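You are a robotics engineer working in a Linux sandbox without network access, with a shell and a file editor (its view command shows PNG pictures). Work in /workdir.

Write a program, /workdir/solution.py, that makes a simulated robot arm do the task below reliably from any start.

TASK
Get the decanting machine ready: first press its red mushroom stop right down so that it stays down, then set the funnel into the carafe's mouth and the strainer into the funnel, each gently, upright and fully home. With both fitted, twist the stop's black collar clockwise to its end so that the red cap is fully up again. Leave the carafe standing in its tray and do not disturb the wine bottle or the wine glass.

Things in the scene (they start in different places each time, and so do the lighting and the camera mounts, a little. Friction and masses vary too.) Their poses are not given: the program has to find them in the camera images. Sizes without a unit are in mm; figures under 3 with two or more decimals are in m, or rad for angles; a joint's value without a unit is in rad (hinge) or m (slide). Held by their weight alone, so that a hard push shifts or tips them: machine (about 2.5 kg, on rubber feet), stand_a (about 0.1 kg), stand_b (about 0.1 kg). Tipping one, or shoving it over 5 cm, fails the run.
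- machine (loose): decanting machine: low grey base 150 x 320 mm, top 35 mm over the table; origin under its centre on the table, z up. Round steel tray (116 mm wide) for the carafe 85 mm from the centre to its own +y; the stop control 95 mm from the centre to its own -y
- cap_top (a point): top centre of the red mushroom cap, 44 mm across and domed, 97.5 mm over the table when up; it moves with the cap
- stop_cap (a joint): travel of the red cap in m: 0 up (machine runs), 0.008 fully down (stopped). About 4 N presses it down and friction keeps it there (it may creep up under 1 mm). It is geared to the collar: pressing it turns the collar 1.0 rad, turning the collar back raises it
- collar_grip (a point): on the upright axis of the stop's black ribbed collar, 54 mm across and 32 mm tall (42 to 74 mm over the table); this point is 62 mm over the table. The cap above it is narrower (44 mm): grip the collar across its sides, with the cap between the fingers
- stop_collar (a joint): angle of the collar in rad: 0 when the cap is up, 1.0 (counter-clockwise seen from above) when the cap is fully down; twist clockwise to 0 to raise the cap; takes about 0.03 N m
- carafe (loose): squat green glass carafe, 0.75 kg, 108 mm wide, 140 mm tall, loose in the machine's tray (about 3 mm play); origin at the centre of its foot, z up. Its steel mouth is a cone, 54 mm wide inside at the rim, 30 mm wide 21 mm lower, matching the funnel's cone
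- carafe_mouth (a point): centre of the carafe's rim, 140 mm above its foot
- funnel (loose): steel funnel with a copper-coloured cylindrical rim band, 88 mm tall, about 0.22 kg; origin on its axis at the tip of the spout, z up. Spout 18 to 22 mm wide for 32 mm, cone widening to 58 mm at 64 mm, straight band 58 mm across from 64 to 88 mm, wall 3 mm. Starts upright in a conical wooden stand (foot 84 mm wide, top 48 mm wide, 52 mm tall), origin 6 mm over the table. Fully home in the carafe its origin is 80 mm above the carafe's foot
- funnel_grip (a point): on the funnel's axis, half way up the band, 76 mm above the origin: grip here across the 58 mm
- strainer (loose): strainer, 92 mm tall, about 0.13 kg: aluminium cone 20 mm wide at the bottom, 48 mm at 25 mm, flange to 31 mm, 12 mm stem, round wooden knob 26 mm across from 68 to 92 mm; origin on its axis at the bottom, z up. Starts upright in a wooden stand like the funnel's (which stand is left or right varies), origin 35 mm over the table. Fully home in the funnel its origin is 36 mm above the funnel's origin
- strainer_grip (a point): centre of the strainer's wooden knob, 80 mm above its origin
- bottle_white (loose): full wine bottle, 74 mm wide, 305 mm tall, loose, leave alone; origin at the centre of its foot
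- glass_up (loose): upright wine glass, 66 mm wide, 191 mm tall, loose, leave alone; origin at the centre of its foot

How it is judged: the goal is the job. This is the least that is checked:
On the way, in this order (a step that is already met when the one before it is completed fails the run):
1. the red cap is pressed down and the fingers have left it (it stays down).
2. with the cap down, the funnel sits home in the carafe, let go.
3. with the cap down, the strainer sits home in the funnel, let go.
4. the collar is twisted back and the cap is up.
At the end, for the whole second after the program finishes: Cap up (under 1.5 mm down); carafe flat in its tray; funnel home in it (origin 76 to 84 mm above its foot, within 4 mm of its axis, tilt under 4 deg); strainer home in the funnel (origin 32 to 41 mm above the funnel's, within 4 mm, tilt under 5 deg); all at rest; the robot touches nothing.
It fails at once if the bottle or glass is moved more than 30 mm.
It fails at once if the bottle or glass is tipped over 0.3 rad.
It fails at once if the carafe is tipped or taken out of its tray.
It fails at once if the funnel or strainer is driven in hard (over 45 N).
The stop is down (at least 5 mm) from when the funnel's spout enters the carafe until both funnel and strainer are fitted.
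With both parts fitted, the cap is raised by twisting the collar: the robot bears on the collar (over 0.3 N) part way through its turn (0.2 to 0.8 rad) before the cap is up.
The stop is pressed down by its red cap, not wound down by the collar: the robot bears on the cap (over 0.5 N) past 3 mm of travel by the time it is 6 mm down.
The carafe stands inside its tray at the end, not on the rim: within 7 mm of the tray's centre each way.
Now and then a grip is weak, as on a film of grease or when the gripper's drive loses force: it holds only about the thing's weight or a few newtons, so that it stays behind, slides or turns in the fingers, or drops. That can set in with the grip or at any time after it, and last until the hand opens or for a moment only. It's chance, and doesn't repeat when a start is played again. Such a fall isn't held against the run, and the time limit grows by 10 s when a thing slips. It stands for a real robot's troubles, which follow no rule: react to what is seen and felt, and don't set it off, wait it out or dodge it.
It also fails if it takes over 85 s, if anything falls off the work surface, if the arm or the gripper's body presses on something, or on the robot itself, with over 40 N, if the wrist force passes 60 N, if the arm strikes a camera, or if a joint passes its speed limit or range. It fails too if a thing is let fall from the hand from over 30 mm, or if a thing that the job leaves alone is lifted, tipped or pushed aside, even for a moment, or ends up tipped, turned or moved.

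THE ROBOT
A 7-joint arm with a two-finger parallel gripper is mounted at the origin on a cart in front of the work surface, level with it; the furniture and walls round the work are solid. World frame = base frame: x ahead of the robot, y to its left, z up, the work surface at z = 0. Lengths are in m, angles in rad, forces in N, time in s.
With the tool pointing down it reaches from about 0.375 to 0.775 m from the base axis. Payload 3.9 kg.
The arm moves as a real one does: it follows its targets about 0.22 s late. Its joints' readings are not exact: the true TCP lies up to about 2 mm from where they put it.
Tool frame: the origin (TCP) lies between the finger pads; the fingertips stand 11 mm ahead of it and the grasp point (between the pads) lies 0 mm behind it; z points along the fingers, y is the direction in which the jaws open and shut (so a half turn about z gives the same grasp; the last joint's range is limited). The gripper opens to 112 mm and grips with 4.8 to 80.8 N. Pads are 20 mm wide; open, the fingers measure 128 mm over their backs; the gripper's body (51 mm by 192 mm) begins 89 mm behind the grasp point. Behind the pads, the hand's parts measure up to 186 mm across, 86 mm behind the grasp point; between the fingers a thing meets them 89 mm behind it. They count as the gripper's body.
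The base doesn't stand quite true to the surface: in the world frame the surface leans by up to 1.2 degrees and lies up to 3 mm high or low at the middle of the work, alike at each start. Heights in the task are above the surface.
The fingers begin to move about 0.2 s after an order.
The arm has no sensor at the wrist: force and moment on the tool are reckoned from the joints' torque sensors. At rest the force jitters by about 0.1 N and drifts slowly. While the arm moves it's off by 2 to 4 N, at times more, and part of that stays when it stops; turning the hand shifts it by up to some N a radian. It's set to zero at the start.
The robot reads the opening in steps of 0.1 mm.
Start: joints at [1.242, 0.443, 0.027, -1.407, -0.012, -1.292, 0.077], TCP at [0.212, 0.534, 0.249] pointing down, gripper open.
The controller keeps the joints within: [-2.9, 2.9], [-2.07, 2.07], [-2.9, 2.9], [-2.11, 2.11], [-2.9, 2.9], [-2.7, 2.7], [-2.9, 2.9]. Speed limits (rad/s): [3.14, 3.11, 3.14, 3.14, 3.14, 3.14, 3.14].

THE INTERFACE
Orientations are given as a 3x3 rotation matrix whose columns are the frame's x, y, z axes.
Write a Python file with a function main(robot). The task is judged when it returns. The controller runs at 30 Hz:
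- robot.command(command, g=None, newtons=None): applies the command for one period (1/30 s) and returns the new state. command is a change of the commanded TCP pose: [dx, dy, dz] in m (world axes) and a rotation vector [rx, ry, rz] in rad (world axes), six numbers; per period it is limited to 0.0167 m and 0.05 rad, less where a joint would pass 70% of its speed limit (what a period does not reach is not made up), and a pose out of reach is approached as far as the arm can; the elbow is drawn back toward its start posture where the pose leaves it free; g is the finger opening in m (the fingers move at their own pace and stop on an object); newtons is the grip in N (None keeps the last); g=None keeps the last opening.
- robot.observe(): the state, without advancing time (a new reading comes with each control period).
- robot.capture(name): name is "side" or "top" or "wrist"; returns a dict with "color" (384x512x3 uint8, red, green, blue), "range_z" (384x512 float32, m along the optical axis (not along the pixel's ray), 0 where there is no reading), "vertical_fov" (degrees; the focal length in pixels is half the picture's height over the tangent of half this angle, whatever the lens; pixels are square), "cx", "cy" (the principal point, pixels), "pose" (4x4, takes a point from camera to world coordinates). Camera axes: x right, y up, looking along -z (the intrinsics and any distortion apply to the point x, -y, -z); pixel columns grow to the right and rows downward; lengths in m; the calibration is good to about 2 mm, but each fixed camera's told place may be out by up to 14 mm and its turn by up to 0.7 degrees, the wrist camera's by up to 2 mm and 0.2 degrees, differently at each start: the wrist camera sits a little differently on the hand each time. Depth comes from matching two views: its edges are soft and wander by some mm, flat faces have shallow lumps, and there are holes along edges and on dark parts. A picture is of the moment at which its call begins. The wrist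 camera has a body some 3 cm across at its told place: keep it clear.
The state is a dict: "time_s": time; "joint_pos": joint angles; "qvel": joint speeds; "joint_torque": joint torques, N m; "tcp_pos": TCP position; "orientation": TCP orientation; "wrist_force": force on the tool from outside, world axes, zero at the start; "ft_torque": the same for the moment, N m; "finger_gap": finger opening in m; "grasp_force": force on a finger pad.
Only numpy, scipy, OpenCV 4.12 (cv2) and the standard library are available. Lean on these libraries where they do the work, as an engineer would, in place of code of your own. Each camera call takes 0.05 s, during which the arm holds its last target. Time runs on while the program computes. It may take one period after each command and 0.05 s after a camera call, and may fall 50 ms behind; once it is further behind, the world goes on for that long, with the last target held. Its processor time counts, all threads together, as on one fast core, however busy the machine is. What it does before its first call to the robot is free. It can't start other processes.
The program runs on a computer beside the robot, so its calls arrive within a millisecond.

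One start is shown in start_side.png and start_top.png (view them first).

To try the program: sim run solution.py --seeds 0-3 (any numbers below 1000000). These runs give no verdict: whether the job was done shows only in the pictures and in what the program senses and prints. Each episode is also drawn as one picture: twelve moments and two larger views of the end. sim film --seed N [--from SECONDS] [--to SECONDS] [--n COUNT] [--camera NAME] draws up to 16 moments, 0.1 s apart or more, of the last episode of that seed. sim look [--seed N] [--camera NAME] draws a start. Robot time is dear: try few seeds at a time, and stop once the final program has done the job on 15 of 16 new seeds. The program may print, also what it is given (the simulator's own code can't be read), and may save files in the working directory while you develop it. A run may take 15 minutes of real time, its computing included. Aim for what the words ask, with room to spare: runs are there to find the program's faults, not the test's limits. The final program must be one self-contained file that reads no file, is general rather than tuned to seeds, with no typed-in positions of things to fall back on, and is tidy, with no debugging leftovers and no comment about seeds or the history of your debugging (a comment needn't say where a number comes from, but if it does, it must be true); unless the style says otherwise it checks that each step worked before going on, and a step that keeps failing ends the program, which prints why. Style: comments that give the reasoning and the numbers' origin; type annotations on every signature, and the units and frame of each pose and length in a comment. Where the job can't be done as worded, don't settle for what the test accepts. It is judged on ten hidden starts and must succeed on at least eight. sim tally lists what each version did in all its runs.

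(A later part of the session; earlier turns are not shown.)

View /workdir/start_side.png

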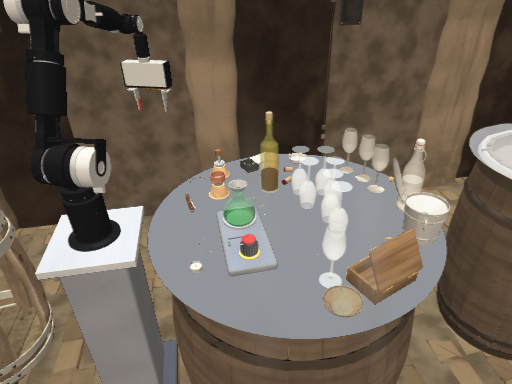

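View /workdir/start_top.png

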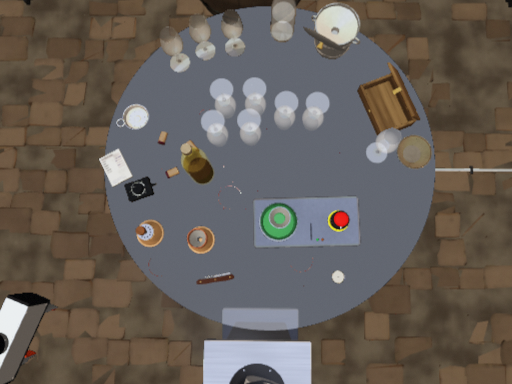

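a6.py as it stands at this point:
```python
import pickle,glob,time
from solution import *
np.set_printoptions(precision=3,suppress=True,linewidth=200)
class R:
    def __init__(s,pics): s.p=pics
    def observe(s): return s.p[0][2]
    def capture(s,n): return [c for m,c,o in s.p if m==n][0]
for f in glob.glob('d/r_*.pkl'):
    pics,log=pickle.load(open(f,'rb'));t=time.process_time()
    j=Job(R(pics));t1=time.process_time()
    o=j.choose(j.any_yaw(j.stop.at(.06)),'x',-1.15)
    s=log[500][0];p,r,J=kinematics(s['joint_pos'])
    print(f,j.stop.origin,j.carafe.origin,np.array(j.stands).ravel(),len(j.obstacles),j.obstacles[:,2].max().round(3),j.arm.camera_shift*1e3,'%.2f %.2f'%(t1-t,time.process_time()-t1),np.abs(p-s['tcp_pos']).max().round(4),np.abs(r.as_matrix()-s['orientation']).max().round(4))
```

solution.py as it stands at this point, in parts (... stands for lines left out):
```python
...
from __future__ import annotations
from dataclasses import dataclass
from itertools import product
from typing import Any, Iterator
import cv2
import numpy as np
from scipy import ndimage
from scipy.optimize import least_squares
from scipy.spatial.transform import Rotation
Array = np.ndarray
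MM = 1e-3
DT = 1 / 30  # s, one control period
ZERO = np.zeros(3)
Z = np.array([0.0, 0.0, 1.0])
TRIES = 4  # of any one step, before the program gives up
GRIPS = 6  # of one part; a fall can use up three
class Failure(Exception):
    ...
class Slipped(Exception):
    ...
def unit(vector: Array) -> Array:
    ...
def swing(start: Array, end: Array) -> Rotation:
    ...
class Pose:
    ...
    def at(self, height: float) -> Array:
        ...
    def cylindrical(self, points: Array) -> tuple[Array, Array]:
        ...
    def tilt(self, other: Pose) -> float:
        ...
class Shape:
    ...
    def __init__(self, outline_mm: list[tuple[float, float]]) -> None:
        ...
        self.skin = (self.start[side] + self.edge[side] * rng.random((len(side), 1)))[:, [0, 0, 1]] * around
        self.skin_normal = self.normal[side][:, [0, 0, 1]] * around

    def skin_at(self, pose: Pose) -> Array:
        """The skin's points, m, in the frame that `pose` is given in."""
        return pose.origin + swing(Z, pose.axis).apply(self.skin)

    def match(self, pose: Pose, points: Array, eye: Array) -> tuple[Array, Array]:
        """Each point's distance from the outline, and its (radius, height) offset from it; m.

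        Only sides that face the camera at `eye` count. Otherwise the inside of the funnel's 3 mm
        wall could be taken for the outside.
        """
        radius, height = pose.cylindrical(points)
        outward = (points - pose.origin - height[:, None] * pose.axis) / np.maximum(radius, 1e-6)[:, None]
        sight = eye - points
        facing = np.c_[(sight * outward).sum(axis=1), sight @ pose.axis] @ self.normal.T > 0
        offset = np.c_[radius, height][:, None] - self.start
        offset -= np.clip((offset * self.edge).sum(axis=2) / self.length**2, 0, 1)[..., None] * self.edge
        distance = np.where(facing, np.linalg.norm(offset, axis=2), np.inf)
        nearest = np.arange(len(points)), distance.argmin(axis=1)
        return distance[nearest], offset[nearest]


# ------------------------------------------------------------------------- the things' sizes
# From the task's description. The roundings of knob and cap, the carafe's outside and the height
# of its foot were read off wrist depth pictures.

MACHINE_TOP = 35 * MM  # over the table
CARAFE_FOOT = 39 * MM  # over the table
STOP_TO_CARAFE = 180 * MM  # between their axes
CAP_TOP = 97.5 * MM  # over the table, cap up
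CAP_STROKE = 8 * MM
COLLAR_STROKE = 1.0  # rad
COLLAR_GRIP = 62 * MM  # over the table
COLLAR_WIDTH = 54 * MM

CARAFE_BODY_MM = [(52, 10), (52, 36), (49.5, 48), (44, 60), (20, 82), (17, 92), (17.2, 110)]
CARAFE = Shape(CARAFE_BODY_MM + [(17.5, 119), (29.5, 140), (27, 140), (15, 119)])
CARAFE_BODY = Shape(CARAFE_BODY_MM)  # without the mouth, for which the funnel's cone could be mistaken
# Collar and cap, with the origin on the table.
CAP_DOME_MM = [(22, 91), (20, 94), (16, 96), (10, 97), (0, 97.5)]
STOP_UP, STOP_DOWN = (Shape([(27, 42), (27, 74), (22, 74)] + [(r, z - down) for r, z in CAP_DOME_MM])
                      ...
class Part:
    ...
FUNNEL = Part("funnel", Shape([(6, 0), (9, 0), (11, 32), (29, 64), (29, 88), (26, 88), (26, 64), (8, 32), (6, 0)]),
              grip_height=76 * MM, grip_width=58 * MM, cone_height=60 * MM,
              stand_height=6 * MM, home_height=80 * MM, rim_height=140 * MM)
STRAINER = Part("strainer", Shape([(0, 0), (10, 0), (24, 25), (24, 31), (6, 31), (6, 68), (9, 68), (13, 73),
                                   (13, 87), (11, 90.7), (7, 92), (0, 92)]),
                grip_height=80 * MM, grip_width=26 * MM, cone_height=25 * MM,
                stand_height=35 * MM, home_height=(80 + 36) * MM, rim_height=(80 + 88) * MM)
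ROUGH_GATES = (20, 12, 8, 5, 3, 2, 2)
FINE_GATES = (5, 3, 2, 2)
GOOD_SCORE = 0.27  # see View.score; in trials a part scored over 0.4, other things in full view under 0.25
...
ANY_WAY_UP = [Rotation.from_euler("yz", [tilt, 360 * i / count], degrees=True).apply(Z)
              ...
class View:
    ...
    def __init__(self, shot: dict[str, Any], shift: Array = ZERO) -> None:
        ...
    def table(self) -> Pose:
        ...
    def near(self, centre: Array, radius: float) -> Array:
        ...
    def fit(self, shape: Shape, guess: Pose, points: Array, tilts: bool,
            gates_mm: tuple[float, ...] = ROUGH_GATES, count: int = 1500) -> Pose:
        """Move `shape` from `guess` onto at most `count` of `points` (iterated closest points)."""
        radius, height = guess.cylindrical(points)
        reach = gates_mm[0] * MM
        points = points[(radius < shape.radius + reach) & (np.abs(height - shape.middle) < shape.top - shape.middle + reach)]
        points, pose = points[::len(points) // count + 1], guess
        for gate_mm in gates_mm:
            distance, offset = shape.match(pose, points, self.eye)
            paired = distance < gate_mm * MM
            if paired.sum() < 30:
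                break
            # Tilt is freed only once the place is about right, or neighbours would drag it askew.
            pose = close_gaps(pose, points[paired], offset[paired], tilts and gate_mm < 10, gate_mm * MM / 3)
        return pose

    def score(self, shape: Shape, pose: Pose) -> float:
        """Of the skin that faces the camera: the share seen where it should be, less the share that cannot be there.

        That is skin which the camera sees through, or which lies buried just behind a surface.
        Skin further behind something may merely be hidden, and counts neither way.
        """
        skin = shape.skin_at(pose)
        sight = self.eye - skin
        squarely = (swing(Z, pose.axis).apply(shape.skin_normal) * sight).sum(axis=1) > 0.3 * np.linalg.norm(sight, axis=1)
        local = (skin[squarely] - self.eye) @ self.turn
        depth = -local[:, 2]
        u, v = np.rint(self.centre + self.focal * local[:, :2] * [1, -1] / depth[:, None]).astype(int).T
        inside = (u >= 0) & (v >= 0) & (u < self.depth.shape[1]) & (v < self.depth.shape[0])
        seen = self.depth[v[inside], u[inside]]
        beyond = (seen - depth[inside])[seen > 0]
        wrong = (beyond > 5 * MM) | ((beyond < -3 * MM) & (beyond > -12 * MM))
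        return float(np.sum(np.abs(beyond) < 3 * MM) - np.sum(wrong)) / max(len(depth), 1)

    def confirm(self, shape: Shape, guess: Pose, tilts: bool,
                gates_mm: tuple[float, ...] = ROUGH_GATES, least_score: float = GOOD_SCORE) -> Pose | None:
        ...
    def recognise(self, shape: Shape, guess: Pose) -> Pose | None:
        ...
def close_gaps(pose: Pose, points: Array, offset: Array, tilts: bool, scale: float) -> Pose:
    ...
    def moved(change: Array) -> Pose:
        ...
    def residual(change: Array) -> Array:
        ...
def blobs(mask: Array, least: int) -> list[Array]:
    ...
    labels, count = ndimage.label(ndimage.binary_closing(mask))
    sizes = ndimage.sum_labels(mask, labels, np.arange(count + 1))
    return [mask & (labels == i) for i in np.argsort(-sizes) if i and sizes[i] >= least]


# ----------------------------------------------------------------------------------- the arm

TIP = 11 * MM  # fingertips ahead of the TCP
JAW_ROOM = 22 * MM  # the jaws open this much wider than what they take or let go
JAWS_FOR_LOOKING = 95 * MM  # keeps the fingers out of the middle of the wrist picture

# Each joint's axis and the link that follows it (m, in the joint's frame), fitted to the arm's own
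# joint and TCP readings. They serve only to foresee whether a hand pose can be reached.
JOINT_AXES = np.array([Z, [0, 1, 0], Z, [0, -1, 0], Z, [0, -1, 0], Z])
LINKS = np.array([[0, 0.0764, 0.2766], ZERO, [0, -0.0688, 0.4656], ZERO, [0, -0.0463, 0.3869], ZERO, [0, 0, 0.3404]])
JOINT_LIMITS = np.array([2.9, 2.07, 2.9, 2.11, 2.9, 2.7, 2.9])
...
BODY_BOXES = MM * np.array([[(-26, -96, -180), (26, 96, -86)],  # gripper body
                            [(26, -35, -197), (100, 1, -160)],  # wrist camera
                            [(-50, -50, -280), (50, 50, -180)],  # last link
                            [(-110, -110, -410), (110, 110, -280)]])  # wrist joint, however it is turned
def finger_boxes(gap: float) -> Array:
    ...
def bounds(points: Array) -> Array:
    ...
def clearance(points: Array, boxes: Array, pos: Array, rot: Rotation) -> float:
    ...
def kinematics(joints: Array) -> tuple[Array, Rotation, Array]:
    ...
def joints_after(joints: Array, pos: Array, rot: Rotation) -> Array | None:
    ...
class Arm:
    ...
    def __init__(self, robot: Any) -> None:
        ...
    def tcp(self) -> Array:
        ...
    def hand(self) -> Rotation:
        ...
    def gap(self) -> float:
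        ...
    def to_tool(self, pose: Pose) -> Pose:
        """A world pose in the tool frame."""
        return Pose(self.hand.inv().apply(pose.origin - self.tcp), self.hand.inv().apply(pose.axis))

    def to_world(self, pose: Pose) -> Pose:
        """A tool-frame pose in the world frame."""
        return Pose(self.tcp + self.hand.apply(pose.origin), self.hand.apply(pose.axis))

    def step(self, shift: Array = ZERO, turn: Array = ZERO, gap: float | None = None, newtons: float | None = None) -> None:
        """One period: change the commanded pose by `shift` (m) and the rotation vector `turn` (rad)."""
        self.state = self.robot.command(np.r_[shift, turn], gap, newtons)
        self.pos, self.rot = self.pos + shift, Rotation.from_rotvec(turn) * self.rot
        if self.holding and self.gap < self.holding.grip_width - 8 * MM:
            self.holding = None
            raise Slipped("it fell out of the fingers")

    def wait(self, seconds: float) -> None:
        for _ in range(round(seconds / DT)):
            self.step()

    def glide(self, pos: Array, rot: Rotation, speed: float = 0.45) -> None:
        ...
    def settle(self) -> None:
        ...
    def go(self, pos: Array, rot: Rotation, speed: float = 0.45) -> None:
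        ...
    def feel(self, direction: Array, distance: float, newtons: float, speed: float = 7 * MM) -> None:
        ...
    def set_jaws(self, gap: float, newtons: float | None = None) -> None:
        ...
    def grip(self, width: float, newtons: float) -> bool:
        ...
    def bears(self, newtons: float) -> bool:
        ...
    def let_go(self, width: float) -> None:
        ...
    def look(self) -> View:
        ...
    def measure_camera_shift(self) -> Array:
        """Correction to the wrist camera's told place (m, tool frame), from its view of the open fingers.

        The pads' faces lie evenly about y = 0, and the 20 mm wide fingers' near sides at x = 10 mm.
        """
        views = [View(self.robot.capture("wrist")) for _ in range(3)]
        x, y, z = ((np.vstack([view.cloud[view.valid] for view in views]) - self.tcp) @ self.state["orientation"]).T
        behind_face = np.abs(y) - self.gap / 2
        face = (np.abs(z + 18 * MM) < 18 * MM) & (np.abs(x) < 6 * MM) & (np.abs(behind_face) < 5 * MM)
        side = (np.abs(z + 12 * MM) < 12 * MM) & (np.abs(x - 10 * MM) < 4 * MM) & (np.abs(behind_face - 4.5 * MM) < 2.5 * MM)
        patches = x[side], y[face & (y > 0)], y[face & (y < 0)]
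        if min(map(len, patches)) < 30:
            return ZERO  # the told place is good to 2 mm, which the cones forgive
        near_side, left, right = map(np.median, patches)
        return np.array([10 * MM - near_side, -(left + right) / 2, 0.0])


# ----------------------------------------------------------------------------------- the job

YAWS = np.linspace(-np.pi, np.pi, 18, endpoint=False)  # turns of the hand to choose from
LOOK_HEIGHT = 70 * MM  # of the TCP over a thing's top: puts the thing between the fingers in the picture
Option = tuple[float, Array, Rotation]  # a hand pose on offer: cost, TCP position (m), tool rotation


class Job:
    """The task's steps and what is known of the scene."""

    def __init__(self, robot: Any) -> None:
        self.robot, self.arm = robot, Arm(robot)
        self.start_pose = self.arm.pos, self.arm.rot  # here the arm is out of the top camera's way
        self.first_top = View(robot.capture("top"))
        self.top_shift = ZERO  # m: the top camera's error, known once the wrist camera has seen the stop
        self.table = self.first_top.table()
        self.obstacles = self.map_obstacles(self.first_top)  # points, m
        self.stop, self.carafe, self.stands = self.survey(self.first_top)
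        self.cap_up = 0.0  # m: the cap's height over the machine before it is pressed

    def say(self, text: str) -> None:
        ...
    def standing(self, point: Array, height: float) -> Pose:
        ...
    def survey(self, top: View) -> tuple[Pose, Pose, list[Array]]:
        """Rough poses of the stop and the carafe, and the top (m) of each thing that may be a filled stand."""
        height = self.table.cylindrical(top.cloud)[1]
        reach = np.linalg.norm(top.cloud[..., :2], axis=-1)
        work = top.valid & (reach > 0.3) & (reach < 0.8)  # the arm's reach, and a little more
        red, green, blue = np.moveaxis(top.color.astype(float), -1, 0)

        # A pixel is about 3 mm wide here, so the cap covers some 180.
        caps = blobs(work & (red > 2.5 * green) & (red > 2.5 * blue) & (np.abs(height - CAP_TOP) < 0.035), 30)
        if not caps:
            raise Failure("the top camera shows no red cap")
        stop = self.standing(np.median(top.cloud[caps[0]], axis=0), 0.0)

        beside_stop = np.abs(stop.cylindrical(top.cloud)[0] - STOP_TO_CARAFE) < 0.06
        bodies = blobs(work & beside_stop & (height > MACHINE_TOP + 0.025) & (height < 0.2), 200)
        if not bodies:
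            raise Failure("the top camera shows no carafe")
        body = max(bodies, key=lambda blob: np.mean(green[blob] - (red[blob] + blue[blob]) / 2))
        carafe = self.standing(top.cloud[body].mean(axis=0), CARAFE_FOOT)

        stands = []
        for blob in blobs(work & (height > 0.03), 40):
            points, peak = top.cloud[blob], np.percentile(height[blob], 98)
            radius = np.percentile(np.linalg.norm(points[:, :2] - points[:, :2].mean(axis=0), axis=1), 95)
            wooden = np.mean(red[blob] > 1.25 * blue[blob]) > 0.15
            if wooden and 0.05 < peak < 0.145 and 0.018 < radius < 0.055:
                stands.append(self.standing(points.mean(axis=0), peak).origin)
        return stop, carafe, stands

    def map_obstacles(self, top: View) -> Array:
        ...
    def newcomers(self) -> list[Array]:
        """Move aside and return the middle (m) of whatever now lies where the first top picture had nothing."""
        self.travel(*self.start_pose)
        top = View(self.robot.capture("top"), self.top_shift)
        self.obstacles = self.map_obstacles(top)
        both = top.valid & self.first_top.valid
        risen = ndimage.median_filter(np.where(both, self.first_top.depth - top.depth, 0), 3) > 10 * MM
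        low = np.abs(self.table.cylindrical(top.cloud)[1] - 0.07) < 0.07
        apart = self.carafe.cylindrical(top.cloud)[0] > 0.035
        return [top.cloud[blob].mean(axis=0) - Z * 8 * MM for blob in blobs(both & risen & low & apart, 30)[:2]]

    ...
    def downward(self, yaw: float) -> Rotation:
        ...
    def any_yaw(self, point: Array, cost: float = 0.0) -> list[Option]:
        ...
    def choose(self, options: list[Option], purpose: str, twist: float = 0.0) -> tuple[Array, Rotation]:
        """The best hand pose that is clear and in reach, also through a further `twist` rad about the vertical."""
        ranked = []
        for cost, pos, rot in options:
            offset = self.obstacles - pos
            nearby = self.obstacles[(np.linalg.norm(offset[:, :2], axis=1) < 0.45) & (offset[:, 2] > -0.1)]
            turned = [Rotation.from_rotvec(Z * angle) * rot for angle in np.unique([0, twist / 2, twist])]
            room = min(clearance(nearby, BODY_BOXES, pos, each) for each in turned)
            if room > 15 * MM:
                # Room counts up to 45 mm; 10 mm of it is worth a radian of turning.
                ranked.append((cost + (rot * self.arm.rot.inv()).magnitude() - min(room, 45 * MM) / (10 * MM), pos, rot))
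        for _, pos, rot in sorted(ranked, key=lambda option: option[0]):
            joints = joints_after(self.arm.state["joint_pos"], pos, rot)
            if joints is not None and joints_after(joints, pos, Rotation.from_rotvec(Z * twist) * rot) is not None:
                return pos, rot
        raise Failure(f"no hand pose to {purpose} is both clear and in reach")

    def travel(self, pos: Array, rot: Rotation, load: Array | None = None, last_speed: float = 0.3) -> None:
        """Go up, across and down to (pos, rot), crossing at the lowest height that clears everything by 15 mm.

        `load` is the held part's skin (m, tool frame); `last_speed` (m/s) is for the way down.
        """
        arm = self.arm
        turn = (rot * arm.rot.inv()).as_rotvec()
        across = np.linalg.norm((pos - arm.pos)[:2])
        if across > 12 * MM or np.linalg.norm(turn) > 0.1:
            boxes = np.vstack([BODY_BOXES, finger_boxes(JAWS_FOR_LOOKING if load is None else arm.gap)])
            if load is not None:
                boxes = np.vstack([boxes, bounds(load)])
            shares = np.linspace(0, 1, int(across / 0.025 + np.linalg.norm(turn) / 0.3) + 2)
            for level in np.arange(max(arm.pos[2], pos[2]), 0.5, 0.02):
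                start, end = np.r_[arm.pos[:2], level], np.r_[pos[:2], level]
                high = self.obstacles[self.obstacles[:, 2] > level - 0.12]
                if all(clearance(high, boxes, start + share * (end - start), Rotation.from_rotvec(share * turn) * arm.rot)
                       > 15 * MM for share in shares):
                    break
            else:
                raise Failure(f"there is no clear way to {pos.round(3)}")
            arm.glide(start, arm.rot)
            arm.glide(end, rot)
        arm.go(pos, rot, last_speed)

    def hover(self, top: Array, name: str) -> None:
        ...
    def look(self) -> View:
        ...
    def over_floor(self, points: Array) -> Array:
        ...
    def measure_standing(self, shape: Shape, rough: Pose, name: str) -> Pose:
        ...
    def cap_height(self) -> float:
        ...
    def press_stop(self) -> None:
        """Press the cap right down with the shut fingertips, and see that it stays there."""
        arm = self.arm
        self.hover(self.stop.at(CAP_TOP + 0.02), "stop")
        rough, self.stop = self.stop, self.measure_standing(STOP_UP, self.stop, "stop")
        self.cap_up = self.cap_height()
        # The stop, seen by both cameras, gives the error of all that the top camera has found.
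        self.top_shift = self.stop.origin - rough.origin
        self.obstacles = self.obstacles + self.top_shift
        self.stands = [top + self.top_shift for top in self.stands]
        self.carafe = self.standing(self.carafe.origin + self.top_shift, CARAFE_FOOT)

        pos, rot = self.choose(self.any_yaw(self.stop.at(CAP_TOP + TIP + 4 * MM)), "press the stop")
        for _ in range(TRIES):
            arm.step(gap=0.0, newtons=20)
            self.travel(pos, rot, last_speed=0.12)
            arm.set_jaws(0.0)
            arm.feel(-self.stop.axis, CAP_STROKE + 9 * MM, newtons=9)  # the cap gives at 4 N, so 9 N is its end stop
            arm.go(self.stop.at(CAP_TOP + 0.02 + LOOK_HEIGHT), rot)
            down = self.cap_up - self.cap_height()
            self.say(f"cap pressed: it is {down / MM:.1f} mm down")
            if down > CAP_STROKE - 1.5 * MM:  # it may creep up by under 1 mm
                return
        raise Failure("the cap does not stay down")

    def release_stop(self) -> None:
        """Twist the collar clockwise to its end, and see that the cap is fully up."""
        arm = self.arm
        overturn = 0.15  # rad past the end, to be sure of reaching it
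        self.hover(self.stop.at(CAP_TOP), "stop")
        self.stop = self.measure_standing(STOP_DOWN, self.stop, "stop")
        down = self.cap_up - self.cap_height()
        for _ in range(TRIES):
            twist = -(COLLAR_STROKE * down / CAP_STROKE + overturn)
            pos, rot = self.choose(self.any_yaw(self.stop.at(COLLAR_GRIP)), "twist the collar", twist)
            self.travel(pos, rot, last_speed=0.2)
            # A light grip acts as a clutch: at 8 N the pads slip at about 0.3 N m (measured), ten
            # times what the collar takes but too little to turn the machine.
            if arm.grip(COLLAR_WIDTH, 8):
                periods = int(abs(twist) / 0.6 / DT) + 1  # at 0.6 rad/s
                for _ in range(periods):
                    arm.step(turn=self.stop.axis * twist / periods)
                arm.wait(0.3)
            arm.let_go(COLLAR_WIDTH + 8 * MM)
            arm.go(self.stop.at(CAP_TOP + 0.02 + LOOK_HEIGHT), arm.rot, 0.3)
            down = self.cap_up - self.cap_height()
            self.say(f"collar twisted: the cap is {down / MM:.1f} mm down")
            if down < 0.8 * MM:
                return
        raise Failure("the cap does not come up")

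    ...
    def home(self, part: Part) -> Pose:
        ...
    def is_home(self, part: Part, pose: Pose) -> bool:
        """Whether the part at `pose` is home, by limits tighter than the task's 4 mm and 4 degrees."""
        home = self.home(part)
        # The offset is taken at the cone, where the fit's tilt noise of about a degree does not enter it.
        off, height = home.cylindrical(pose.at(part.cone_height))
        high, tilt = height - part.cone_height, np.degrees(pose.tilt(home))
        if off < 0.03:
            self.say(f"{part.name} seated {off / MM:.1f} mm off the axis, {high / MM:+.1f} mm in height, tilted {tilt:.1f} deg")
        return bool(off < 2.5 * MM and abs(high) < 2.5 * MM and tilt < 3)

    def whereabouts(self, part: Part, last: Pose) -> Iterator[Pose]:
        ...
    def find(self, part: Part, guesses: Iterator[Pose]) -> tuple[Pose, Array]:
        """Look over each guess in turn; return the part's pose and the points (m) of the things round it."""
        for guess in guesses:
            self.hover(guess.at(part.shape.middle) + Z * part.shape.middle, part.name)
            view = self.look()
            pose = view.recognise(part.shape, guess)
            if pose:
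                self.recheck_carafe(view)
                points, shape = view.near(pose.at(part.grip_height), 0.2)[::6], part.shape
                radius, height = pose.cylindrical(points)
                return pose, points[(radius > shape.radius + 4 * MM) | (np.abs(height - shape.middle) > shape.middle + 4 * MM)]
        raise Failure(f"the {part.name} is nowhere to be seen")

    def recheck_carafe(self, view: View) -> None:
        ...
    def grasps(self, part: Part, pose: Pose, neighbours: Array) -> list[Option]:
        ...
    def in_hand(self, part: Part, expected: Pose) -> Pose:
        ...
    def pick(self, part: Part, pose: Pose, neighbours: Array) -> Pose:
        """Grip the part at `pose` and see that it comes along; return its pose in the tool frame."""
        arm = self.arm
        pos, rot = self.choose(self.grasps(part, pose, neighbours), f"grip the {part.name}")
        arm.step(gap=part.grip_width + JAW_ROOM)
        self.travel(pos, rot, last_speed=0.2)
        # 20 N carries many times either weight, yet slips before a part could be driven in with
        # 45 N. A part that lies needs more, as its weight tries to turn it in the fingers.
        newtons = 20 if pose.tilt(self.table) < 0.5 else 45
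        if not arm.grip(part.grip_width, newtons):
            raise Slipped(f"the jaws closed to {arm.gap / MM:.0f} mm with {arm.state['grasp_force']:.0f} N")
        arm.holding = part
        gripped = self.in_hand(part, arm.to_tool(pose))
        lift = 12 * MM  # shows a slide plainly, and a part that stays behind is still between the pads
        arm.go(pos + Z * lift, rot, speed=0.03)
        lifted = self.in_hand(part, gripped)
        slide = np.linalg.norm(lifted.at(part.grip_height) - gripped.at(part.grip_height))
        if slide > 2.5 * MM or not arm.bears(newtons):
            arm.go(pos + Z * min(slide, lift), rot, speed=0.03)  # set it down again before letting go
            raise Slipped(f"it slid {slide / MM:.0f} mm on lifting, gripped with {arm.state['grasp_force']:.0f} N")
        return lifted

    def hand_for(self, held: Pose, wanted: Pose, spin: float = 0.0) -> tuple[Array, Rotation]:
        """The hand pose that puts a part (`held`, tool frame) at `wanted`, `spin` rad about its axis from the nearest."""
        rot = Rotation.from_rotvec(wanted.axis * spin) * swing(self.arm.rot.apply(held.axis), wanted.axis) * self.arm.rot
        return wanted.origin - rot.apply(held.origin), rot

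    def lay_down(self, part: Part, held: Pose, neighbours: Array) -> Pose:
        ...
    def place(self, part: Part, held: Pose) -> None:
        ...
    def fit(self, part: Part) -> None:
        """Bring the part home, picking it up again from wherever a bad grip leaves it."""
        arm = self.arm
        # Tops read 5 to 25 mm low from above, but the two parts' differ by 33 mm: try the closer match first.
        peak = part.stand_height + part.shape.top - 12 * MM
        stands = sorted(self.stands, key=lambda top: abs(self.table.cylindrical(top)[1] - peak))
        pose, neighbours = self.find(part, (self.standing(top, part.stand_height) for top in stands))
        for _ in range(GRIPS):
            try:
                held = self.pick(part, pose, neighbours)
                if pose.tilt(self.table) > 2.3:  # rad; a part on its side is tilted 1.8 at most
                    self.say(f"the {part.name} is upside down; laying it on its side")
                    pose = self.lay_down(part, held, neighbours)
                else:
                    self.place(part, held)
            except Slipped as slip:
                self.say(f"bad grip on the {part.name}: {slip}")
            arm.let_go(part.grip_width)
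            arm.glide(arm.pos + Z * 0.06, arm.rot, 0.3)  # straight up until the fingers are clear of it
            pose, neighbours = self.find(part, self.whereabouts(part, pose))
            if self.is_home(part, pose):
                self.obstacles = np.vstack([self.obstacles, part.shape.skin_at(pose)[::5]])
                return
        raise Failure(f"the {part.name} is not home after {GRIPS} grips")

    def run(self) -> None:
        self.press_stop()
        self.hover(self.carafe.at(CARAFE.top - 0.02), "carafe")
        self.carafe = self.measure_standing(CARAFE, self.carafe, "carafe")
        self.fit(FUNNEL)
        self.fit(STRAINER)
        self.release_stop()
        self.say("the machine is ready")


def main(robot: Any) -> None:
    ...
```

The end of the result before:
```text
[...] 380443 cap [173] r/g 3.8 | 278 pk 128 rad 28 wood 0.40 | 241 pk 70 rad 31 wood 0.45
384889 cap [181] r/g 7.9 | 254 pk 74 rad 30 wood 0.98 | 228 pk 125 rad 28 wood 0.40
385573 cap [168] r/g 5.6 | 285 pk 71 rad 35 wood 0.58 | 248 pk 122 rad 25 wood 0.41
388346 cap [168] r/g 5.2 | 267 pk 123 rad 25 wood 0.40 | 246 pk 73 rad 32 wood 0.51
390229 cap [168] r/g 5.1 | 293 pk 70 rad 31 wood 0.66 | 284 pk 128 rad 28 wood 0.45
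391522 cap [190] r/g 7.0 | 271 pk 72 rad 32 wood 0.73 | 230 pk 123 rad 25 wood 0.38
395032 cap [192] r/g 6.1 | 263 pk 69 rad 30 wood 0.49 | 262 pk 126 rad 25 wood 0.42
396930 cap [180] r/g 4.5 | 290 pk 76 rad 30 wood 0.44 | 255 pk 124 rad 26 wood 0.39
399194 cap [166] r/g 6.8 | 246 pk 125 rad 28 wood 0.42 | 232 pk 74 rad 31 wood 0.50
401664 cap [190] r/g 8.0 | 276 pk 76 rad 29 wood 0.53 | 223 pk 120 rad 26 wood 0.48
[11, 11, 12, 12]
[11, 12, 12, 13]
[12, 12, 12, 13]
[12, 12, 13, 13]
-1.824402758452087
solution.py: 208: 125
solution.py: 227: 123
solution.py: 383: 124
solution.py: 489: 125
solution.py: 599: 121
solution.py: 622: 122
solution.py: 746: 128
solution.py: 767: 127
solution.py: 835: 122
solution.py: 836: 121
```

```bash
cd /workdir; python3 - <<'E'
s=open('/workdir/solution.py').read()
def rep(a,b):
    global s
    assert s.count(a)==1,a
    s=s.replace(a,b)
rep('''        for blob in blobs(work & (height > 0.03), 40):
''','''        # Filled stands read about 30 mm in radius and 70 or 125 mm tall, a third or more of them wood-coloured.
        for blob in blobs(work & (height > MACHINE_TOP + 0.01), 40):
''')
rep("a third or more of them wood-coloured","over a quarter of them wood-coloured")
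rep("if wooden and 0.05 < peak < 0.145 and 0.018 < radius < 0.055:","if wooden and 0.05 < peak < 0.145 and 0.015 < radius < 0.05:")
rep('''        points = points[(radius < shape.radius + reach) & (np.abs(height - shape.middle) < shape.top - shape.middle + reach)]
        points, pose''','''        points = points[shape.encloses(guess, points, gates_mm[0] * MM)]
        points, pose''')
rep('''        radius, height = guess.cylindrical(points)
        reach = gates_mm[0] * MM
''','')
rep('''    def match(self''','''    def encloses(self, pose: Pose, points: Array, margin: float) -> Array:
        """Which `points` lie within `margin` m of the cylinder round the solid at `pose`."""
        radius, height = pose.cylindrical(points)
        return (radius < self.radius + margin) & (height > self.bottom - margin) & (height < self.top + margin)

    def match(self''')
rep('''                points, shape = view.near(pose.at(part.grip_height), 0.2)[::6], part.shape
                radius, height = pose.cylindrical(points)
                return pose, points[(radius > shape.radius + 4 * MM) | (np.abs(height - shape.middle) > shape.middle + 4 * MM)]
''','''                points = view.near(pose.at(part.grip_height), 0.2)[::6]
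                return pose, points[~part.shape.encloses(pose, points, 4 * MM)]
''')
rep('''        squarely = (swing(Z, pose.axis).apply(shape.skin_normal) * sight).sum(axis=1) > 0.3 * np.linalg.norm(sight, axis=1)
''','''        normal = swing(Z, pose.axis).apply(shape.skin_normal)
        squarely = (normal * sight).sum(axis=1) > 0.3 * np.linalg.norm(sight, axis=1)  # grazing depth is poor
''')
rep('''    def step(self, shift: Array = ZERO, turn: Array = ZERO, gap: float | None = None, newtons: float | None = None) -> None:
        """One period: change the commanded pose by `shift` (m) and the rotation vector `turn` (rad)."""
''','''    def step(self, shift: Array = ZERO, turn: Array = ZERO,
             gap: float | None = None, newtons: float | None = None) -> None:
        """One period: change the commanded pose by `shift` (m) and the rotation vector `turn` (rad).

        `gap` (m) and `newtons` are new orders for the jaws. Jaws that close on past a held part's
        width have lost it, which ends the move that is under way.
        """
''')
rep('''        side = (np.abs(z + 12 * MM) < 12 * MM) & (np.abs(x - 10 * MM) < 4 * MM) & (np.abs(behind_face - 4.5 * MM) < 2.5 * MM)
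''','''        side = ((np.abs(z + 12 * MM) < 12 * MM) & (np.abs(x - 10 * MM) < 4 * MM)
                & (behind_face > 2 * MM) & (behind_face < 7 * MM))
''')
rep('''                if all(clearance(high, boxes, start + share * (end - start), Rotation.from_rotvec(share * turn) * arm.rot)
                       > 15 * MM for share in shares):
''','''                way = ((start + share * (end - start), Rotation.from_rotvec(share * turn) * arm.rot) for share in shares)
                if all(clearance(high, boxes, *hand) > 15 * MM for hand in way):
'''.replace("way = ((start + share * (end - start), Rotation.from_rotvec(share * turn) * arm.rot) for share in shares)","way = [(start + k * (end - start), Rotation.from_rotvec(k * turn) * arm.rot) for k in shares]"))
rep('''                ranked.append((cost + (rot * self.arm.rot.inv()).magnitude() - min(room, 45 * MM) / (10 * MM), pos, rot))
''','''                turning = (rot * self.arm.rot.inv()).magnitude()
                ranked.append((cost + turning - min(room, 45 * MM) / (10 * MM), pos, rot))
''')
rep('''            self.say(f"{part.name} seated {off / MM:.1f} mm off the axis, {high / MM:+.1f} mm in height, tilted {tilt:.1f} deg")
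''','''            self.say(f"{part.name} sits {off / MM:.1f} mm off the axis, {high / MM:+.1f} mm from home height, "
                     f"tilted {tilt:.1f} deg")
''')
rep('''        """The hand pose that puts a part (`held`, tool frame) at `wanted`, `spin` rad about its axis from the nearest."""
        rot = Rotation.from_rotvec(wanted.axis * spin) * swing(self.arm.rot.apply(held.axis), wanted.axis) * self.arm.rot
''','''        """The TCP position (m) and tool rotation that put a part (`held`, tool frame) at `wanted`.

        Any turn about the part's axis would do; this is the one `spin` rad from the nearest.
        """
        nearest = swing(self.arm.rot.apply(held.axis), wanted.axis) * self.arm.rot
        rot = Rotation.from_rotvec(wanted.axis * spin) * nearest
''')
rep('''        # 20 N carries many times either weight, yet slips before a part could be driven in with
        # 45 N. A part that lies needs more, as its weight tries to turn it in the fingers.''','''        # At a friction of about 1, 20 N carries many times either weight, yet slips short of the 45 N that
        # count as driving a part in. One that lies needs more, as its weight tries to turn it in the fingers.''')
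rep("Tops read 5 to 25 mm low from above, but the two parts' differ by 33 mm: try the closer match first.","Tops read up to 26 mm low from above, but the two parts' differ by 33 mm: try the closer match first.")
rep('''        down = self.cap_up - self.cap_height()
        for _ in range(TRIES):
            twist''','''        down = self.cap_up - self.cap_height()
        if down < 5 * MM:
            raise Failure("the cap did not stay down while the parts were fitted")
        for _ in range(TRIES):
            twist''')
rep("            if down < 0.8 * MM:\n","            if down < 0.8 * MM:  # half the task's 1.5 mm; the reading repeats to about 0.3 mm\n")
rep('''        low = np.abs(self.table.cylindrical(top.cloud)[1] - 0.07) < 0.07
        apart = self.carafe.cylindrical(top.cloud)[0] > 0.035
        return''','''        low = self.table.cylindrical(top.cloud)[1] < 0.14  # not the arm
        low &= top.cloud[..., 2] > -0.02  # nor on the room's floor
        apart = self.carafe.cylindrical(top.cloud)[0] > 0.035  # nor the fitted funnel
        # The camera sees the upper side, which lies roughly 8 mm over the middle.
        return''')
rep("MACHINE_TOP = 35 * MM  # over the table","MACHINE_TOP = 35 * MM  # m over the table")
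rep("CARAFE_FOOT = 39 * MM  # over the table","CARAFE_FOOT = 39 * MM  # m over the table")
rep("# between their axes","# m between their axes");rep("# over the table, cap up","# m over the table, cap up")
rep("CAP_STROKE = 8 * MM\n","CAP_STROKE = 8 * MM  # m\n");rep("COLLAR_GRIP = 62 * MM  # over","COLLAR_GRIP = 62 * MM  # m over");rep("COLLAR_WIDTH = 54 * MM\n","COLLAR_WIDTH = 54 * MM  # m\n")
rep("# fingertips ahead of the TCP","# m: the fingertips ahead of the TCP, along tool z");rep("# the jaws open this much","# m: the jaws open this much");rep("# keeps the fingers out","# m: keeps the fingers out")
rep("# turns of the hand to choose from","# rad about the vertical: turns of the hand to choose from")
rep("# of the TCP over a thing's top: puts the thing between the fingers in the picture","# m, TCP over a thing's top: the picture then shows it between the fingers")
rep('''        self.stop, self.carafe, self.stands = self.survey(self.first_top)
''','''        # World poses (the stop's origin is on the table, the carafe's at its foot) and world points, m.
        self.stop, self.carafe, self.stands = self.survey(self.first_top)
''')
rep('''    def run(self) -> None:
        self.press_stop()
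''','''    def run(self) -> None:
        """The whole task, in its order."""
        self.press_stop()
        # The carafe lies on the way to the stands, and is best measured with an empty hand.
''')
open('/workdir/solution.py','w').write(s)
E
awk 'length>120{print FILENAME": "FNR": "length}' solution.py; python3 -m pyflakes solution.py 2>/dev/null; OMP_NUM_THREADS=1 python3 a6.py | cut -c1-130 | head -3; sed -n '1,/^class Job/p' solution.py | sed -n '100,520p'
```

```text
d/r_380443.pkl [ 0.521 -0.207  0.003] [ 0.555 -0.032  0.044] [ 0.52  -0.206  0.103  0.453  0.356  0.139  0.479  0.185  0.079] 6215
d/r_369051.pkl [ 0.509 -0.212 -0.021] [ 0.539 -0.035  0.02 ] [ 0.509 -0.213  0.08   0.481  0.359  0.108  0.485  0.151  0.05 ] 4813
d/r_396930.pkl [ 0.558 -0.203  0.006] [ 0.572 -0.027  0.048] [ 0.556 -0.201  0.105  0.535  0.192  0.087  0.442  0.336  0.135] 6694
        radius, height = pose.cylindrical(points)
        return (radius < self.radius + margin) & (height > self.bottom - margin) & (height < self.top + margin)

    def match(self, pose: Pose, points: Array, eye: Array) -> tuple[Array, Array]:
        """Each point's distance from the outline, and its (radius, height) offset from it; m.

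        Only sides that face the camera at `eye` count. Otherwise the inside of the funnel's 3 mm
        wall could be taken for the outside.
        """
        radius, height = pose.cylindrical(points)
        outward = (points - pose.origin - height[:, None] * pose.axis) / np.maximum(radius, 1e-6)[:, None]
        sight = eye - points
        facing = np.c_[(sight * outward).sum(axis=1), sight @ pose.axis] @ self.normal.T > 0
        offset = np.c_[radius, height][:, None] - self.start
        offset -= np.clip((offset * self.edge).sum(axis=2) / self.length**2, 0, 1)[..., None] * self.edge
        distance = np.where(facing, np.linalg.norm(offset, axis=2), np.inf)
        nearest = np.arange(len(points)), distance.argmin(axis=1)
        return distance[nearest], offset[nearest]


# ------------------------------------------------------------------------- the things' sizes
# From the task's description. The roundings of knob and cap, the carafe's outside and the height
# of its foot were read off wrist depth pictures.

MACHINE_TOP = 35 * MM  # m over the table
CARAFE_FOOT = 39 * MM  # m over the table
STOP_TO_CARAFE = 180 * MM  # m between their axes
CAP_TOP = 97.5 * MM  # m over the table, cap up
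CAP_STROKE = 8 * MM  # m
COLLAR_STROKE = 1.0  # rad
COLLAR_GRIP = 62 * MM  # m over the table
COLLAR_WIDTH = 54 * MM  # m

CARAFE_BODY_MM = [(52, 10), (52, 36), (49.5, 48), (44, 60), (20, 82), (17, 92), (17.2, 110)]
CARAFE = Shape(CARAFE_BODY_MM + [(17.5, 119), (29.5, 140), (27, 140), (15, 119)])
CARAFE_BODY = Shape(CARAFE_BODY_MM)  # without the mouth, for which the funnel's cone could be mistaken
# Collar and cap, with the origin on the table.
CAP_DOME_MM = [(22, 91), (20, 94), (16, 96), (10, 97), (0, 97.5)]
STOP_UP, STOP_DOWN = (Shape([(27, 42), (27, 74), (22, 74)] + [(r, z - down) for r, z in CAP_DOME_MM])
                      for down in (0, CAP_STROKE / MM))


@dataclass
class Part:
    """A thing to be fitted; lengths in m."""

    name: str
    shape: Shape
    grip_height: float  # of the grip point over its origin
    grip_width: float
    cone_height: float  # over its origin: the wide end of the cone that it is seated on
    stand_height: float  # of its origin over the table, in its stand
    home_height: float  # of its origin over the carafe's foot, when home
    rim_height: float  # of the rim it goes into, over the carafe's foot


FUNNEL = Part("funnel", Shape([(6, 0), (9, 0), (11, 32), (29, 64), (29, 88), (26, 88), (26, 64), (8, 32), (6, 0)]),
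              grip_height=76 * MM, grip_width=58 * MM, cone_height=60 * MM,
              stand_height=6 * MM, home_height=80 * MM, rim_height=140 * MM)
STRAINER = Part("strainer", Shape([(0, 0), (10, 0), (24, 25), (24, 31), (6, 31), (6, 68), (9, 68), (13, 73),
                                   (13, 87), (11, 90.7), (7, 92), (0, 92)]),
                grip_height=80 * MM, grip_width=26 * MM, cone_height=25 * MM,
                stand_height=35 * MM, home_height=(80 + 36) * MM, rim_height=(80 + 88) * MM)


# ------------------------------------------------------------------------------------ vision

# Pairing distances (mm) of successive fitting rounds: they shrink from the error of a rough guess
# to about three times the wrist camera's depth noise of 0.7 mm.
ROUGH_GATES = (20, 12, 8, 5, 3, 2, 2)
FINE_GATES = (5, 3, 2, 2)
GOOD_SCORE = 0.27  # see View.score; in trials a part scored over 0.4, other things in full view under 0.25

# Axis directions from which to fit a part that may lie any way up, some 35 degrees apart.
ANY_WAY_UP = [Rotation.from_euler("yz", [tilt, 360 * i / count], degrees=True).apply(Z)
              for tilt, count in ((0, 1), (35, 6), (72, 10), (103, 10), (140, 6), (180, 1)) for i in range(count)]


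class View:
    """One camera picture as a cloud of points."""

    def __init__(self, shot: dict[str, Any], shift: Array = ZERO) -> None:
        """`shift` (m, world axes) corrects the camera's told place."""
        self.color, self.depth = shot["color"], shot["range_z"]
        rows, columns = self.depth.shape
        self.focal = rows / 2 / np.tan(np.radians(shot["vertical_fov"]) / 2)  # pixels
        self.centre = np.array([shot["cx"], shot["cy"]])  # pixels
        self.turn, self.eye = shot["pose"][:3, :3], shot["pose"][:3, 3] + shift  # camera to world
        u, v = np.meshgrid(np.arange(columns) - shot["cx"], np.arange(rows) - shot["cy"])
        rays = np.dstack([u / self.focal, -v / self.focal, -np.ones_like(u)]) @ self.turn.T
        self.cloud = self.eye + rays * self.depth[..., None]  # m, one point per pixel
        self.valid = self.depth > 0

    def table(self) -> Pose:
        """The work surface (a point on it and its normal): the plane that most points near z = 0 lie in."""
        points = self.cloud[::4, ::4][self.valid[::4, ::4]]
        design = np.c_[points[:, :2], np.ones(len(points))]
        plane = np.zeros(3)  # z = plane . (x, y, 1)
        for gate_mm in (25, 10, 5, 3, 2.5):
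            near = np.abs(points[:, 2] - design @ plane) < gate_mm * MM
            plane = np.linalg.lstsq(design[near], points[near, 2], rcond=None)[0]
        return Pose(Z * plane[2], unit(np.array([-plane[0], -plane[1], 1.0])))

    def near(self, centre: Array, radius: float) -> Array:
        """The valid points within `radius` m of `centre`."""
        points = self.cloud[self.valid]
        return points[np.linalg.norm(points - centre, axis=1) < radius]

    def fit(self, shape: Shape, guess: Pose, points: Array, tilts: bool,
            gates_mm: tuple[float, ...] = ROUGH_GATES, count: int = 1500) -> Pose:
        """Move `shape` from `guess` onto at most `count` of `points` (iterated closest points)."""
        points = points[shape.encloses(guess, points, gates_mm[0] * MM)]
        points, pose = points[::len(points) // count + 1], guess
        for gate_mm in gates_mm:
            distance, offset = shape.match(pose, points, self.eye)
            paired = distance < gate_mm * MM
            if paired.sum() < 30:
                break
            # Tilt is freed only once the place is about right, or neighbours would drag it askew.
            pose = close_gaps(pose, points[paired], offset[paired], tilts and gate_mm < 10, gate_mm * MM / 3)
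        return pose

    def score(self, shape: Shape, pose: Pose) -> float:
        """Of the skin that faces the camera: the share seen where it should be, less the share that cannot be there.

        That is skin which the camera sees through, or which lies buried just behind a surface.
        Skin further behind something may merely be hidden, and counts neither way.
        """
        skin = shape.skin_at(pose)
        sight = self.eye - skin
        normal = swing(Z, pose.axis).apply(shape.skin_normal)
        squarely = (normal * sight).sum(axis=1) > 0.3 * np.linalg.norm(sight, axis=1)  # grazing depth is poor
        local = (skin[squarely] - self.eye) @ self.turn
        depth = -local[:, 2]
        u, v = np.rint(self.centre + self.focal * local[:, :2] * [1, -1] / depth[:, None]).astype(int).T
        inside = (u >= 0) & (v >= 0) & (u < self.depth.shape[1]) & (v < self.depth.shape[0])
        seen = self.depth[v[inside], u[inside]]
        beyond = (seen - depth[inside])[seen > 0]
        wrong = (beyond > 5 * MM) | ((beyond < -3 * MM) & (beyond > -12 * MM))
        return float(np.sum(np.abs(beyond) < 3 * MM) - np.sum(wrong)) / max(len(depth), 1)

    def confirm(self, shape: Shape, guess: Pose, tilts: bool,
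                gates_mm: tuple[float, ...] = ROUGH_GATES, least_score: float = GOOD_SCORE) -> Pose | None:
        """The fitted pose of `shape`, if the picture shows it near `guess`."""
        pose = self.fit(shape, guess, self.near(guess.at(shape.middle), 0.11), tilts, gates_mm)
        return pose if self.score(shape, pose) >= least_score else None

    def recognise(self, shape: Shape, guess: Pose) -> Pose | None:
        """Like `confirm`, but unless the guess fits well the thing is tried every way up."""
        centre = guess.at(shape.middle)
        points = self.near(centre, 0.09)
        best = self.fit(shape, guess, points, True)
        if self.score(shape, best) < 0.42:
            starts = [self.fit(shape, Pose(centre - axis * shape.middle, axis), points, True, (25, 15, 9, 9, 6), 250)
                      for axis in ANY_WAY_UP]
            starts.sort(key=lambda pose: -self.score(shape, pose))
            finished = [self.fit(shape, start, points, True, (9, 6, 4) + FINE_GATES[1:]) for start in starts[:3]]
            best = max([best] + finished, key=lambda pose: self.score(shape, pose))
        return best if self.score(shape, best) > GOOD_SCORE else None


def close_gaps(pose: Pose, points: Array, offset: Array, tilts: bool, scale: float) -> Pose:
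    """One round of the fit: the pose that best cancels the offsets from Shape.match.

    Offsets over `scale` m count for less.
    """
    on_outline = np.column_stack(pose.cylindrical(points)) - offset
    direction = offset / np.maximum(np.linalg.norm(offset, axis=1, keepdims=True), 1e-9)
    lever = swing(Z, pose.axis).as_matrix()[:, :2] / 0.05  # tilt is solved for as a shift 50 mm up the axis

    def moved(change: Array) -> Pose:
        return Pose(pose.origin + change[:3], unit(pose.axis + lever @ change[3:]) if tilts else pose.axis)

    def residual(change: Array) -> Array:
        return ((np.column_stack(moved(change).cylindrical(points)) - on_outline) * direction).sum(axis=1)

    start = np.zeros(5 if tilts else 3)
    return moved(least_squares(residual, start, loss="soft_l1", f_scale=scale, x_scale=10 * MM, max_nfev=4).x)


def blobs(mask: Array, least: int) -> list[Array]:
    """Masks of the connected patches of at least `least` pixels, largest first."""
    labels, count = ndimage.label(ndimage.binary_closing(mask))
    sizes = ndimage.sum_labels(mask, labels, np.arange(count + 1))
    return [mask & (labels == i) for i in np.argsort(-sizes) if i and sizes[i] >= least]


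# ----------------------------------------------------------------------------------- the arm

TIP = 11 * MM  # m: the fingertips ahead of the TCP, along tool z
JAW_ROOM = 22 * MM  # m: the jaws open this much wider than what they take or let go
JAWS_FOR_LOOKING = 95 * MM  # m: keeps the fingers out of the middle of the wrist picture

# Each joint's axis and the link that follows it (m, in the joint's frame), fitted to the arm's own
# joint and TCP readings. They serve only to foresee whether a hand pose can be reached.
JOINT_AXES = np.array([Z, [0, 1, 0], Z, [0, -1, 0], Z, [0, -1, 0], Z])
LINKS = np.array([[0, 0.0764, 0.2766], ZERO, [0, -0.0688, 0.4656], ZERO, [0, -0.0463, 0.3869], ZERO, [0, 0, 0.3404]])
JOINT_LIMITS = np.array([2.9, 2.07, 2.9, 2.11, 2.9, 2.7, 2.9])

# Boxes are (lowest corner, highest corner) in m, tool frame. The gripper's section and the camera's
# place are as told; the gripper's height and the wrist are generous estimates from pictures.
BODY_BOXES = MM * np.array([[(-26, -96, -180), (26, 96, -86)],  # gripper body
                            [(26, -35, -197), (100, 1, -160)],  # wrist camera
                            [(-50, -50, -280), (50, 50, -180)],  # last link
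                            [(-110, -110, -410), (110, 110, -280)]])  # wrist joint, however it is turned


def finger_boxes(gap: float) -> Array:
    """Boxes round the two pads and the thicker fingers behind them, `gap` m apart."""
    one = MM * np.array([[(-10, 0, -42), (10, 9, 11)], [(-17, 0, -86), (17, 14, -25)]]) + [0, gap / 2, 0]
    return np.vstack([one, np.sort(one * [1, -1, 1], axis=1)])


def bounds(points: Array) -> Array:
    """The one box round `points` (m, tool frame)."""
    return np.array([[points.min(axis=0), points.max(axis=0)]])


def clearance(points: Array, boxes: Array, pos: Array, rot: Rotation) -> float:
    """Least distance, m, between world `points` and `boxes` with the tool at (pos, rot)."""
    local = ((points - pos) @ rot.as_matrix())[:, None]
    outside = np.maximum(np.maximum(boxes[:, 0] - local, local - boxes[:, 1]), 0)
    return float(np.sqrt(np.einsum("ijk,ijk->ij", outside, outside).min(initial=1.0)))


def kinematics(joints: Array) -> tuple[Array, Rotation, Array]:
    """TCP position (m), tool rotation and 6 x 7 Jacobian at `joints` (rad)."""
    frame, pos, axes, pivots = np.eye(3), ZERO, [], []
    for turn, axis, link in zip(Rotation.from_rotvec(JOINT_AXES * joints[:, None]).as_matrix(), JOINT_AXES, LINKS):
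        frame = frame @ turn
        axes.append(frame @ axis)
        pivots.append(pos)
        pos = pos + frame @ link
    jacobian = np.c_[np.cross(axes, pos - np.array(pivots)), axes].T
    return pos, Rotation.from_matrix(frame * [-1, -1, 1]), jacobian


def joints_after(joints: Array, pos: Array, rot: Rotation) -> Array | None:
    """The joints (rad) after a straight move of the tool to (pos, rot); None if the arm could not follow."""
    start_pos, start_rot, _ = kinematics(joints)
    shift, turn = pos - start_pos, (rot * start_rot.inv()).as_rotvec()
    steps = int(max(np.linalg.norm(shift) / 0.05, np.linalg.norm(turn) / 0.2)) + 1
    for share in np.linspace(0, 1, steps + 1)[1:]:
        now_pos, now_rot, jacobian = kinematics(joints)
        error = np.r_[start_pos + share * shift - now_pos,
                      (Rotation.from_rotvec(share * turn) * start_rot * now_rot.inv()).as_rotvec()]
        change = np.linalg.lstsq(jacobian, error, rcond=None)[0]
        joints = joints + change
        # So large a change for so small a step means that a singularity is near.
        if np.any(np.abs(joints) > JOINT_LIMITS - 0.06) or np.abs(change).max() > 0.5:
            return None
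    return joints


class Arm:
    """Moves, grips and wrist pictures."""

    def __init__(self, robot: Any) -> None:
        self.robot = robot
        self.state = robot.observe()
        self.pos, self.rot = self.tcp, self.hand  # the commanded tool pose, which the arm follows late
        self.holding: Part | None = None
        self.camera_shift = self.measure_camera_shift()  # m, tool frame

    @property
    def tcp(self) -> Array:
        """Measured TCP position, m."""
        return self.state["tcp_pos"].copy()

    @property
    def hand(self) -> Rotation:
        """Measured tool rotation."""
        return Rotation.from_matrix(self.state["orientation"])

    @property
    def gap(self) -> float:
        """Measured finger opening, m."""
        return self.state["finger_gap"]

    def to_tool(self, pose: Pose) -> Pose:
        """A world pose in the tool frame."""
        return Pose(self.hand.inv().apply(pose.origin - self.tcp), self.hand.inv().apply(pose.axis))

    def to_world(self, pose: Pose) -> Pose:
        """A tool-frame pose in the world frame."""
        return Pose(self.tcp + self.hand.apply(pose.origin), self.hand.apply(pose.axis))

    def step(self, shift: Array = ZERO, turn: Array = ZERO,
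             gap: float | None = None, newtons: float | None = None) -> None:
        """One period: change the commanded pose by `shift` (m) and the rotation vector `turn` (rad).

        `gap` (m) and `newtons` are new orders for the jaws. Jaws that close on past a held part's
        width have lost it, which ends the move that is under way.
        """
        self.state = self.robot.command(np.r_[shift, turn], gap, newtons)
        self.pos, self.rot = self.pos + shift, Rotation.from_rotvec(turn) * self.rot
        if self.holding and self.gap < self.holding.grip_width - 8 * MM:
            self.holding = None
            raise Slipped("it fell out of the fingers")

    def wait(self, seconds: float) -> None:
        for _ in range(round(seconds / DT)):
            self.step()

    def glide(self, pos: Array, rot: Rotation, speed: float = 0.45) -> None:
        """Command a straight move to (pos, rot) at up to `speed` m/s, ramping up and down.

        0.45 m/s and 1.3 rad/s stay under the controller's 0.5 and 1.5. With a part in hand the
        acceleration is a tenth of gravity, so that carrying adds little to the load on the grip.
        """
        shift, turn = pos - self.pos, (rot * self.rot.inv()).as_rotvec()
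        far, angle = np.linalg.norm(shift), np.linalg.norm(turn)
        rate = 1 / max(far / speed, angle / 1.3, DT)  # top share of the move per s
        boost = 1 / max(far / (1.0 if self.holding else 1.6), angle / 4.0, DT**2)  # share per s^2
        ramp = min(rate / boost, boost**-0.5)
        seconds = 1 / (boost * ramp) + ramp
        times = np.linspace(0, seconds, int(seconds / DT) + 3)[1:-1]
        shares = np.minimum(np.minimum(times, seconds - times), ramp)
        for share in shares / shares.sum():
            self.step(shift * share, turn * share)

    def settle(self) -> None:
        """Wait out the arm's 0.22 s lag, then up to 1 s more for it to be slower than about 5 mm/s."""
        self.wait(0.3)
        for _ in range(30):
            before = self.tcp
            self.step()
            if np.linalg.norm(self.tcp - before) < 0.15 * MM and np.abs(self.state["qvel"]).max() < 0.04:
                return

    def go(self, pos: Array, rot: Rotation, speed: float = 0.45) -> None:
        """Glide to (pos, rot) and come to rest there."""
        for _ in range(TRIES):
            self.glide(pos, rot, speed)
            self.settle()
            if np.linalg.norm(self.tcp - pos) < 4 * MM and (self.hand * rot.inv()).magnitude() < 0.02:
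                return
            # The controller has dropped part of the move at a joint's limit: go on from where the arm is.
            self.pos, self.rot = self.tcp, self.hand
        raise Failure(f"the arm cannot reach {pos.round(3)}")

    def feel(self, direction: Array, distance: float, newtons: float, speed: float = 7 * MM) -> None:
        """Creep up to `distance` m along `direction` at `speed` m/s; stop on meeting `newtons`.

        The arm is about 6.5 N/mm stiff (measured on the cap), so at 7 mm/s its lag adds under 10 N.
        The force is taken against the first readings of this move, as its zero wanders by some N.
        """
        goal, pushes = self.pos + direction * distance, []
        for _ in range(int((distance / speed + 0.3) / DT)):
            self.step(direction * np.clip((goal - self.pos) @ direction, 0, speed * DT))
            pushes.append(-self.state["wrist_force"] @ direction)
            if pushes[-1] - np.median(pushes[:max(6, len(pushes) // 3)]) > newtons:
                self.step(direction * ((self.tcp - self.pos) @ direction))  # take back what is still to come
                return

    def set_jaws(self, gap: float, newtons: float | None = None) -> None:
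        """Order an opening of `gap` m and wait until the fingers, which start 0.2 s late, have stopped."""
        self.step(gap=gap, newtons=newtons)
        self.wait(0.27)
        for _ in range(20):
            before = self.gap
            self.wait(2 * DT)
            if abs(self.gap - before) < 0.3 * MM:
                return

    def grip(self, width: float, newtons: float) -> bool:
        """Close the jaws; True if they stop on something `width` m wide and bear on it as ordered."""
        self.set_jaws(0.0, newtons)
        return abs(self.gap - width) < 5 * MM and self.bears(newtons)

    def bears(self, newtons: float) -> bool:
        """Whether the pads press with about the ordered force; a sound drive holds it to within 1 N."""
        return self.state["grasp_force"] > 0.75 * newtons

    def let_go(self, width: float) -> None:
        """Open the jaws round a thing `width` m wide."""
        self.holding = None
        self.set_jaws(width + JAW_ROOM, 20)

    def look(self) -> View:
        """A wrist picture without the hand itself and without the soft depth edges."""
        self.state = self.robot.observe()
        view = View(self.robot.capture("wrist"), self.hand.apply(self.camera_shift))
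        x, y, z = np.moveaxis((view.cloud - self.tcp) @ self.state["orientation"], -1, 0)
        fingers = (np.abs(np.abs(y) - self.gap / 2 - 9 * MM) < 10 * MM) & (np.abs(x) < 18 * MM) & (z < TIP + 3 * MM)
        edges = cv2.morphologyEx(view.depth, cv2.MORPH_GRADIENT, np.ones((3, 3), np.uint8)) > 12 * MM
        view.valid &= ~fingers & ~edges & (z > -60 * MM)
        return view

    def measure_camera_shift(self) -> Array:
        """Correction to the wrist camera's told place (m, tool frame), from its view of the open fingers.

        The pads' faces lie evenly about y = 0, and the 20 mm wide fingers' near sides at x = 10 mm.
        """
        views = [View(self.robot.capture("wrist")) for _ in range(3)]
        x, y, z = ((np.vstack([view.cloud[view.valid] for view in views]) - self.tcp) @ self.state["orientation"]).T
        behind_face = np.abs(y) - self.gap / 2
        face = (np.abs(z + 18 * MM) < 18 * MM) & (np.abs(x) < 6 * MM) & (np.abs(behind_face) < 5 * MM)
        side = ((np.abs(z + 12 * MM) < 12 * MM) & (np.abs(x - 10 * MM) < 4 * MM)
                & (behind_face > 2 * MM) & (behind_face < 7 * MM))
        patches = x[side], y[face & (y > 0)], y[face & (y < 0)]
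        if min(map(len, patches)) < 30:
            return ZERO  # the told place is good to 2 mm, which the cones forgive
        near_side, left, right = map(np.median, patches)
        return np.array([10 * MM - near_side, -(left + right) / 2, 0.0])


# ----------------------------------------------------------------------------------- the job

YAWS = np.linspace(-np.pi, np.pi, 18, endpoint=False)  # rad about the vertical: turns of the hand to choose from
LOOK_HEIGHT = 70 * MM  # m, TCP over a thing's top: the picture then shows it between the fingers
Option = tuple[float, Array, Rotation]  # a hand pose on offer: cost, TCP position (m), tool rotation


class Job:
```

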